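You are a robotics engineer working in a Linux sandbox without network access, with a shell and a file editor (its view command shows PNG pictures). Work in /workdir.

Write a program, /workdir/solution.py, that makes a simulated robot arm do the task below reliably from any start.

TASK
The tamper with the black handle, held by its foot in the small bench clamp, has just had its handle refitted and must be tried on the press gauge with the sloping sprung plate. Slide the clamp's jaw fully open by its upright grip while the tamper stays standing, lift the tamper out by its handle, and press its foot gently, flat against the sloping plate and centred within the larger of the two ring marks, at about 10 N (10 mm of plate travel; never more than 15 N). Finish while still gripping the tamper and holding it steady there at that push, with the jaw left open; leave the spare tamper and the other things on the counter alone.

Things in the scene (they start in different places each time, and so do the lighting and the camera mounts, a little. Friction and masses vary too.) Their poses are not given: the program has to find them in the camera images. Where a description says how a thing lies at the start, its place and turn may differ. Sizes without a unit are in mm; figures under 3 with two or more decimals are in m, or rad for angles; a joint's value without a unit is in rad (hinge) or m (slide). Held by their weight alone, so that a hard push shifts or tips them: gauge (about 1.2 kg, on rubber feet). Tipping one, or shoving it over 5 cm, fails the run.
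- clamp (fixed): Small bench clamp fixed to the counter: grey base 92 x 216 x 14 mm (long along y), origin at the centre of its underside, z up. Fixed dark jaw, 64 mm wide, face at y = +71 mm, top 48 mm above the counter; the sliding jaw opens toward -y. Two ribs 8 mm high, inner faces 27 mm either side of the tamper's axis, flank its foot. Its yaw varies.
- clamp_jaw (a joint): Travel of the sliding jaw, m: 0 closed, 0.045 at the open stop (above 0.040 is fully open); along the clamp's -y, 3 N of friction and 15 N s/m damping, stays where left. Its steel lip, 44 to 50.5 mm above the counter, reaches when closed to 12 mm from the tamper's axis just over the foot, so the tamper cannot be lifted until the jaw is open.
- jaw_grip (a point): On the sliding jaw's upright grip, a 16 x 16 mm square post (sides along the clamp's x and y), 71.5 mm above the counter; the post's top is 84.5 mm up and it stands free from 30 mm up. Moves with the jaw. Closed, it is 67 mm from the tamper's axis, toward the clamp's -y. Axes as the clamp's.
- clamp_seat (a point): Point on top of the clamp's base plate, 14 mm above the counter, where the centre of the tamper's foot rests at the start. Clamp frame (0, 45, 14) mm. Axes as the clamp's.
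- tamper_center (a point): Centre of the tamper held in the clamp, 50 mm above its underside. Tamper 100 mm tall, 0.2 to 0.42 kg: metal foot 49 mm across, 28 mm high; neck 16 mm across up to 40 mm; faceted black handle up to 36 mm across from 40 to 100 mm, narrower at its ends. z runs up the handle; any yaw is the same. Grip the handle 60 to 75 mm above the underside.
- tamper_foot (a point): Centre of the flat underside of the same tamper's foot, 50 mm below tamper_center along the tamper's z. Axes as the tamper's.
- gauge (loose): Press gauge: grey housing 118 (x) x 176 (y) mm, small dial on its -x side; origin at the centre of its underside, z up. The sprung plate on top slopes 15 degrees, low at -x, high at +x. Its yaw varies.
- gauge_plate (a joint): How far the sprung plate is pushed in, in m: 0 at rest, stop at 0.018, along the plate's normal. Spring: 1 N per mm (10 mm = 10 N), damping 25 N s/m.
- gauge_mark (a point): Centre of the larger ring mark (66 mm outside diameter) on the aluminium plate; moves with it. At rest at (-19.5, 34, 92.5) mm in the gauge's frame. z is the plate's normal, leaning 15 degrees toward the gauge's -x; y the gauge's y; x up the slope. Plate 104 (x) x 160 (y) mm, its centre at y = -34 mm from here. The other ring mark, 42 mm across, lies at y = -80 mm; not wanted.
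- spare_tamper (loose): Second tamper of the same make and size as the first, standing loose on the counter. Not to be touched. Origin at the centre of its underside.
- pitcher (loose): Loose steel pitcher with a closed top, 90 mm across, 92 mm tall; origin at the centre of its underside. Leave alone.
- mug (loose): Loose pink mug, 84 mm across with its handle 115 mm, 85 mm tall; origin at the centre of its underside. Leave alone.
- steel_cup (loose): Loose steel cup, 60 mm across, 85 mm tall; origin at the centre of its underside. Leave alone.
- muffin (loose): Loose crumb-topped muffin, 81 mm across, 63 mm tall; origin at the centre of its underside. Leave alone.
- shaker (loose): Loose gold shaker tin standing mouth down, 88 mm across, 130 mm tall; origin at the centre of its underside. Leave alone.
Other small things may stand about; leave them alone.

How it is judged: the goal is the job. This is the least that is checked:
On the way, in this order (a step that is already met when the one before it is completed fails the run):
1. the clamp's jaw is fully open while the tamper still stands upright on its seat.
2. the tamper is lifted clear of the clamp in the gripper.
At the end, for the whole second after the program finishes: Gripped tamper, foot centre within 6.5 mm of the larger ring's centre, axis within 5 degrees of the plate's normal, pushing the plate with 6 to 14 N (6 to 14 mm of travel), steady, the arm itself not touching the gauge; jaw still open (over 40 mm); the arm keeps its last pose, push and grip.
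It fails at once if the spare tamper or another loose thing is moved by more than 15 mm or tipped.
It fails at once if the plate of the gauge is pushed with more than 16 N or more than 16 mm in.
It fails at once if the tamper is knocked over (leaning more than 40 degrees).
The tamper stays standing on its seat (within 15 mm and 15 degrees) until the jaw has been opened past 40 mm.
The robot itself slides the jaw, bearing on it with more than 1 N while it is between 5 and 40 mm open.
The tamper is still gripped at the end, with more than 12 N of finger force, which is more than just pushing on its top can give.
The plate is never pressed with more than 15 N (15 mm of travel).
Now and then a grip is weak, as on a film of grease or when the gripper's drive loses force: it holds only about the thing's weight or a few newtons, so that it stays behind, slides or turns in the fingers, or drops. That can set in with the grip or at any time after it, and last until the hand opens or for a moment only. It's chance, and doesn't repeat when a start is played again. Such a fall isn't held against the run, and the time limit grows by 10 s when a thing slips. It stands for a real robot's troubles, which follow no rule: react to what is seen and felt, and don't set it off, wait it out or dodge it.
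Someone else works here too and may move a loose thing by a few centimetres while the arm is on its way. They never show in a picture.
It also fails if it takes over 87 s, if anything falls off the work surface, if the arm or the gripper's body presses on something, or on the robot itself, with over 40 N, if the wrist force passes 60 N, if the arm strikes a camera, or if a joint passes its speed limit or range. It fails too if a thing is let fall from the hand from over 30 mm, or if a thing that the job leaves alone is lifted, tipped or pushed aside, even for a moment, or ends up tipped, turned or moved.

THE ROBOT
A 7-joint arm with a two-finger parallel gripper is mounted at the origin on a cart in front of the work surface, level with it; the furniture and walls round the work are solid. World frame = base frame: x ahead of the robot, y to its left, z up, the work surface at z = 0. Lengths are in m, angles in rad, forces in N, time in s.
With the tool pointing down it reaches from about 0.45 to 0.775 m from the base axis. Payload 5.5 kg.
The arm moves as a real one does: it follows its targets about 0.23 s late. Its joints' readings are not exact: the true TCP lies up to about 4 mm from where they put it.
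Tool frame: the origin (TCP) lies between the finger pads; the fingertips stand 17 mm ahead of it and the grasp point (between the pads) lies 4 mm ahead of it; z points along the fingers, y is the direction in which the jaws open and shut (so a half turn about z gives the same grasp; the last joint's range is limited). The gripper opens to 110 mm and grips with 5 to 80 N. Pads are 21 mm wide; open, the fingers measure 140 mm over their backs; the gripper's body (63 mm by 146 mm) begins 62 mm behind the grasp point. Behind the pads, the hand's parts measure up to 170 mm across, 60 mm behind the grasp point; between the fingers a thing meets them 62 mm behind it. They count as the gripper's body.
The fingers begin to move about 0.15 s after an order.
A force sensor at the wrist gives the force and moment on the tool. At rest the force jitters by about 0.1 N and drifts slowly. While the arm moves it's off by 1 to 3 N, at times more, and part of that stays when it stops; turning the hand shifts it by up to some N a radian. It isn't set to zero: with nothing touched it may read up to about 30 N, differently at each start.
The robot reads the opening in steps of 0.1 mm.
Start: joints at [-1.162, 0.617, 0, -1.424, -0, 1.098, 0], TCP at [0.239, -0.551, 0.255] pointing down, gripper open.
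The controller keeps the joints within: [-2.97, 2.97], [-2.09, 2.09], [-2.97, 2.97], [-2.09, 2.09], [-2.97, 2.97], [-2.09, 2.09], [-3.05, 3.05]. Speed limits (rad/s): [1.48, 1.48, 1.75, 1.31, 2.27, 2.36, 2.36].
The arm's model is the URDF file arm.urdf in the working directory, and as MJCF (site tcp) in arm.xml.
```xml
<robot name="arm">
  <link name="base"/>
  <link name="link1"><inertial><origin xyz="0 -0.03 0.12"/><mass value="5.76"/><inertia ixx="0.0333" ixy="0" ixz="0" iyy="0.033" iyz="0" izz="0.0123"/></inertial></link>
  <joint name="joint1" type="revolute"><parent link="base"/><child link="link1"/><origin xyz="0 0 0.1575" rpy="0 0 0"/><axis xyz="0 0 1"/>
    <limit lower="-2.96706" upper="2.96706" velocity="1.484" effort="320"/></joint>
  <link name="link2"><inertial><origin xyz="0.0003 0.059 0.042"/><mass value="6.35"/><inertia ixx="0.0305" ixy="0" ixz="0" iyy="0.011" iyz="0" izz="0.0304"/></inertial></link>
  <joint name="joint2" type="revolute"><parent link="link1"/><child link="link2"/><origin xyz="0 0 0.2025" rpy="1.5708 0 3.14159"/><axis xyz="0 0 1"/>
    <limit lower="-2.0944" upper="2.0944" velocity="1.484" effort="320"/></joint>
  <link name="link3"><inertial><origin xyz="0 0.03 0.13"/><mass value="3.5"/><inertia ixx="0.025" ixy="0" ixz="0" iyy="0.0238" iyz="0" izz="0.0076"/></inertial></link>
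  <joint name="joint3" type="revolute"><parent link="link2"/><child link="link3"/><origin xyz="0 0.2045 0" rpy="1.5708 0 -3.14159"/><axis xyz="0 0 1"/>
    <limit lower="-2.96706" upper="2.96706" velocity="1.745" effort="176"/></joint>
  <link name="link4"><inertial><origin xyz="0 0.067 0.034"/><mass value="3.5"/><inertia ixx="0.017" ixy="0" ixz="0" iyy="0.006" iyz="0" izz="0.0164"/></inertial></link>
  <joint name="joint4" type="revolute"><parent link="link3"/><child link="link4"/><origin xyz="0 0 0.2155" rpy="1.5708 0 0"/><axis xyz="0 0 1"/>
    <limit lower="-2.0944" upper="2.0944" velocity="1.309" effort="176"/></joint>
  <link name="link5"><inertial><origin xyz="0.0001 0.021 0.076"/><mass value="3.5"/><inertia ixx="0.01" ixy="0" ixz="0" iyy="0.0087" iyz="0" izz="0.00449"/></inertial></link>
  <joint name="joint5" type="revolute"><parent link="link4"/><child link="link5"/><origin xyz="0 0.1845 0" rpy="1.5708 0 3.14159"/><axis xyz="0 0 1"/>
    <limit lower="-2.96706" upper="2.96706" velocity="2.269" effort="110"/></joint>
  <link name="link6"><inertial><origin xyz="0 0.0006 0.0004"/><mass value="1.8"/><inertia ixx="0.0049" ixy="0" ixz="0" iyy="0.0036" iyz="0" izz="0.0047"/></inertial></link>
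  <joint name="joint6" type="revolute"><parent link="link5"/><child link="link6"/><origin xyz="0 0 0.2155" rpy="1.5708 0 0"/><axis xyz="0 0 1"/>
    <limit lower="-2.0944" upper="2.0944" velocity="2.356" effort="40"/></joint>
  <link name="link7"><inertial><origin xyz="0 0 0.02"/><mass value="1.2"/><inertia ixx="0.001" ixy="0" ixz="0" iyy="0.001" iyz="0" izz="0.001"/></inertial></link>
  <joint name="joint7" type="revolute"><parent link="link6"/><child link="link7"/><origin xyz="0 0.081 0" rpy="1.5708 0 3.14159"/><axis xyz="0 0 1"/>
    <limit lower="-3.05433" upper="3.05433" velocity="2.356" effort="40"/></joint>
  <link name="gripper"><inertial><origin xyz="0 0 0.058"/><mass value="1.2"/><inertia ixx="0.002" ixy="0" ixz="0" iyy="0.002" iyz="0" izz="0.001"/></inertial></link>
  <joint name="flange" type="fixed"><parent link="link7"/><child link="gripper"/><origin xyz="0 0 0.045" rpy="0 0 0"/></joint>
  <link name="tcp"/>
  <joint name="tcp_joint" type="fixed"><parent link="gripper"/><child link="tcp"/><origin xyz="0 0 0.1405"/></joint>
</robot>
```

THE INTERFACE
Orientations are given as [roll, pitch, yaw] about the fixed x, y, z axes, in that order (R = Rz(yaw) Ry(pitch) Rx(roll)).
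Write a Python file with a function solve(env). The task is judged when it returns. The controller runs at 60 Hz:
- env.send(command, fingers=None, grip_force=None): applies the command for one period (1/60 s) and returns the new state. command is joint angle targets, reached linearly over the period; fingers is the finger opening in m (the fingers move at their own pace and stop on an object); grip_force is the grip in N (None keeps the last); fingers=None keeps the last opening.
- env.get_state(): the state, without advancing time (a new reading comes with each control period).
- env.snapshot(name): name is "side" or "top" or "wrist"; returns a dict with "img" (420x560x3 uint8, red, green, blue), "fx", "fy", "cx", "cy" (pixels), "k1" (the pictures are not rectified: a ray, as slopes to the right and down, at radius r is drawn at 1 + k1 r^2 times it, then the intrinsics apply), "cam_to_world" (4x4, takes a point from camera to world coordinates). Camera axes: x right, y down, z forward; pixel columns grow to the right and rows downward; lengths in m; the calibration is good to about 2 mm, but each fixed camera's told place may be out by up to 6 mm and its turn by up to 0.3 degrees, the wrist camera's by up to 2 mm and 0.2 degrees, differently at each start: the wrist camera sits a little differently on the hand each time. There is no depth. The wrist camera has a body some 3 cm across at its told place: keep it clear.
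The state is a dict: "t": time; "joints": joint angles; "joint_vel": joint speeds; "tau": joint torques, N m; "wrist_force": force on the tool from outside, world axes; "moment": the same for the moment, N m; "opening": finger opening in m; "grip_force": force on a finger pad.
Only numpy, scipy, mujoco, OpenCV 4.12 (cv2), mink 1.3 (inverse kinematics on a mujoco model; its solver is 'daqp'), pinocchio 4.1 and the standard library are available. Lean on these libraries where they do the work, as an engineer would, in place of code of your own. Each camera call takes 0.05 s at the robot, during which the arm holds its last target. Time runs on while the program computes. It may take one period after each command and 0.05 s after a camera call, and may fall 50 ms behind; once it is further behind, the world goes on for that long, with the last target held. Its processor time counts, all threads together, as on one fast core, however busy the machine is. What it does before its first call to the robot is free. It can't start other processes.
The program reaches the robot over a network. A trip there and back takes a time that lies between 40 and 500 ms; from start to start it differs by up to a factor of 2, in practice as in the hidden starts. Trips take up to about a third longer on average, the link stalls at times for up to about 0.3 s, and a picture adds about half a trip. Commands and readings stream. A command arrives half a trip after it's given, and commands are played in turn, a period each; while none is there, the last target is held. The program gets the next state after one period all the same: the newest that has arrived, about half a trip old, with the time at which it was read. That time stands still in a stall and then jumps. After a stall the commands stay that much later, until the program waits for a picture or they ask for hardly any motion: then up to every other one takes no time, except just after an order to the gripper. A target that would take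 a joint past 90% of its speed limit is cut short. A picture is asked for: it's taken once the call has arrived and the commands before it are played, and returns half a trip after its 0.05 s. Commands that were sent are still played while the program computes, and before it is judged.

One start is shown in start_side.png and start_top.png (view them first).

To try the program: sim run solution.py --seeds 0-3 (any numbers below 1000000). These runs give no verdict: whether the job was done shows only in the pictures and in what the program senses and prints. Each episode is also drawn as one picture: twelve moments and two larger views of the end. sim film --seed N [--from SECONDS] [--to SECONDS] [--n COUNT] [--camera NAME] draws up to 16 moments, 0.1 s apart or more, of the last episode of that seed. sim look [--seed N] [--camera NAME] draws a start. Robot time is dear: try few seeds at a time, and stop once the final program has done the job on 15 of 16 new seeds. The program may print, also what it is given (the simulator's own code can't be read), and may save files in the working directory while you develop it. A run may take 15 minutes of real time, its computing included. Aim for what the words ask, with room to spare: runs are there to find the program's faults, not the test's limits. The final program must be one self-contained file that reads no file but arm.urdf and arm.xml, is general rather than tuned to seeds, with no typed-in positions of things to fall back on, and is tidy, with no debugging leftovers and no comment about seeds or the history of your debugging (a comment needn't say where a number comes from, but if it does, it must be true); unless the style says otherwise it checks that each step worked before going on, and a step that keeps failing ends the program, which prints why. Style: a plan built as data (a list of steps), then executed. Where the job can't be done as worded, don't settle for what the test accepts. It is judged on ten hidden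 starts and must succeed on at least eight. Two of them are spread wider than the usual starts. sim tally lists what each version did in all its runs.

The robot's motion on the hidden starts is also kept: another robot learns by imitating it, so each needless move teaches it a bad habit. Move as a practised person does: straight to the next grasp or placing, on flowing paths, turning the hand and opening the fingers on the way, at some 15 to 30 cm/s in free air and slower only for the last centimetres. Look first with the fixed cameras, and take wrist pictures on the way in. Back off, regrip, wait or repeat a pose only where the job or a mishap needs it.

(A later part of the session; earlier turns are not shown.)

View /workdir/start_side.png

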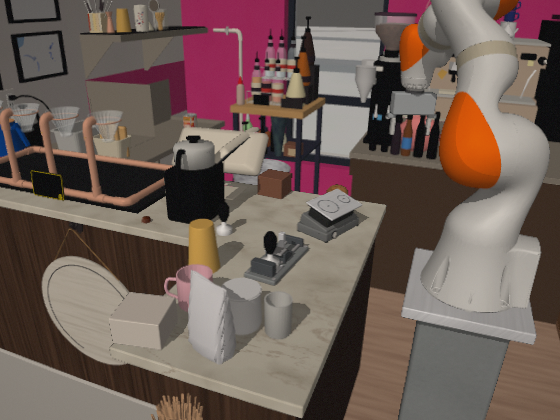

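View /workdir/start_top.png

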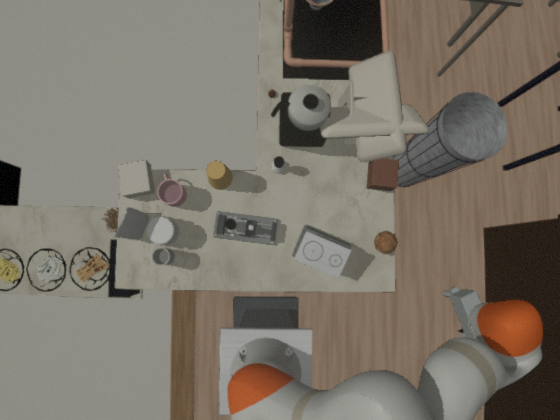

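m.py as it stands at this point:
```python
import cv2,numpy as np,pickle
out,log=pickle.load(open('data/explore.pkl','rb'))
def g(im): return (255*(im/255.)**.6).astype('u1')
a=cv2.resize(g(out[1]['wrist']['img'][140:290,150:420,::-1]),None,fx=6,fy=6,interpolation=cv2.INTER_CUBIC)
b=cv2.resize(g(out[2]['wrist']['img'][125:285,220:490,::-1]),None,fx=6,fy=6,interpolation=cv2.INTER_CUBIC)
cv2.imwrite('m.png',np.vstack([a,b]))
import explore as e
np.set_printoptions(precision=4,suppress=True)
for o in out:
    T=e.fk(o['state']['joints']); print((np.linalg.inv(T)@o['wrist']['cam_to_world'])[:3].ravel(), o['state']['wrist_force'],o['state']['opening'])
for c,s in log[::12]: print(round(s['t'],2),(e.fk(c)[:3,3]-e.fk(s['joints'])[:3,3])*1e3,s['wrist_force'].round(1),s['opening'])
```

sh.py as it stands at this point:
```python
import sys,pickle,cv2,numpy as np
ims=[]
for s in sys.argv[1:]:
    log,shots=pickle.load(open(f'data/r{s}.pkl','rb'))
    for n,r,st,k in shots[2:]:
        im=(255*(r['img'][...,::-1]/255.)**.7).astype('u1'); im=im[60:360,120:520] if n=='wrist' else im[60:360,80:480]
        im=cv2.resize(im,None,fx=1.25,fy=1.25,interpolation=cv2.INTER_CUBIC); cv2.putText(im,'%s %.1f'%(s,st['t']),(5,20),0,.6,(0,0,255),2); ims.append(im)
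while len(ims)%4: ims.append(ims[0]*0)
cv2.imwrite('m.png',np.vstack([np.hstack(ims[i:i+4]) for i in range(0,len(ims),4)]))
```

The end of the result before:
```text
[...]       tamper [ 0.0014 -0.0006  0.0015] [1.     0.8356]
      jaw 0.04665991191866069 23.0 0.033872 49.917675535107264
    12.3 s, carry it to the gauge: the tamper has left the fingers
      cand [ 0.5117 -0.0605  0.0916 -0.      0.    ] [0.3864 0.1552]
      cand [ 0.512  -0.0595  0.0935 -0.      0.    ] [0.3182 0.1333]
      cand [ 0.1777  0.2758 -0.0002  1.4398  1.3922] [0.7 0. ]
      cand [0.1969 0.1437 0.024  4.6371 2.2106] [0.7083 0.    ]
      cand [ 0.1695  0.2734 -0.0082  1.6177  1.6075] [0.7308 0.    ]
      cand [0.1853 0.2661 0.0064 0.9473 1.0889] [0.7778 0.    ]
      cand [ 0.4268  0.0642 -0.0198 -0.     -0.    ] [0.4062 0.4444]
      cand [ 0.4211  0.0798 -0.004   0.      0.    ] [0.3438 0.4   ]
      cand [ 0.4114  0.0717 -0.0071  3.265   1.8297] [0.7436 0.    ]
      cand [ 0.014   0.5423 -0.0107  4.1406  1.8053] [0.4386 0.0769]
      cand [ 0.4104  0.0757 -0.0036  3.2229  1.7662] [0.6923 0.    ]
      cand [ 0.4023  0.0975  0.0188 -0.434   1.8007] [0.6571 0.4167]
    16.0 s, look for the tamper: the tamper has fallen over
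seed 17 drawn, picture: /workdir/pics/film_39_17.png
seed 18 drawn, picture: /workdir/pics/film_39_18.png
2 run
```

```bash
cd /workdir; cat > m.py <<'E'
import pickle,cv2,numpy as np
ims=[]
for s,idx in ((16,(5,6)),(17,(5,6,7)),(18,(5,6,7))):
    try: log,shots=pickle.load(open(f'data/r{s}.pkl','rb'))
    except Exception as e: print(e); continue
    for i in idx:
        if i<len(shots):
            im=shots[i][1]['img'][...,::-1].copy(); cv2.putText(im,f'{s} {i}',(5,20),0,.6,(0,0,255),2); ims.append(im)
while len(ims)%3: ims.append(ims[0]*0)
cv2.imwrite('m.png',np.vstack([np.hstack(ims[i:i+3]) for i in range(0,len(ims),3)]))
E
python m.py; ls data
```

View /workdir/m.png

View /workdir/pics/film_39_18.png

```text
[Errno 2] No such file or directory: 'data/r18.pkl'
explore.pkl
r0.pkl
r1.pkl
r10.pkl
r11.pkl
r12.pkl
r13.pkl
r14.pkl
r15.pkl
r16.pkl
r17.pkl
r2.pkl
r3.pkl
r3a.pkl
r4.pkl
r5.pkl
r6.pkl
r7.pkl
r8.pkl
r9.pkl
s0.pkl
s1.pkl
s10.pkl
s11.pkl
s12.pkl
s13.pkl
s14.pkl
s15.pkl
s2.pkl
s3.pkl
s4.pkl
s5.pkl
s6.pkl
s7.pkl
s8.pkl
s9.pkl
```

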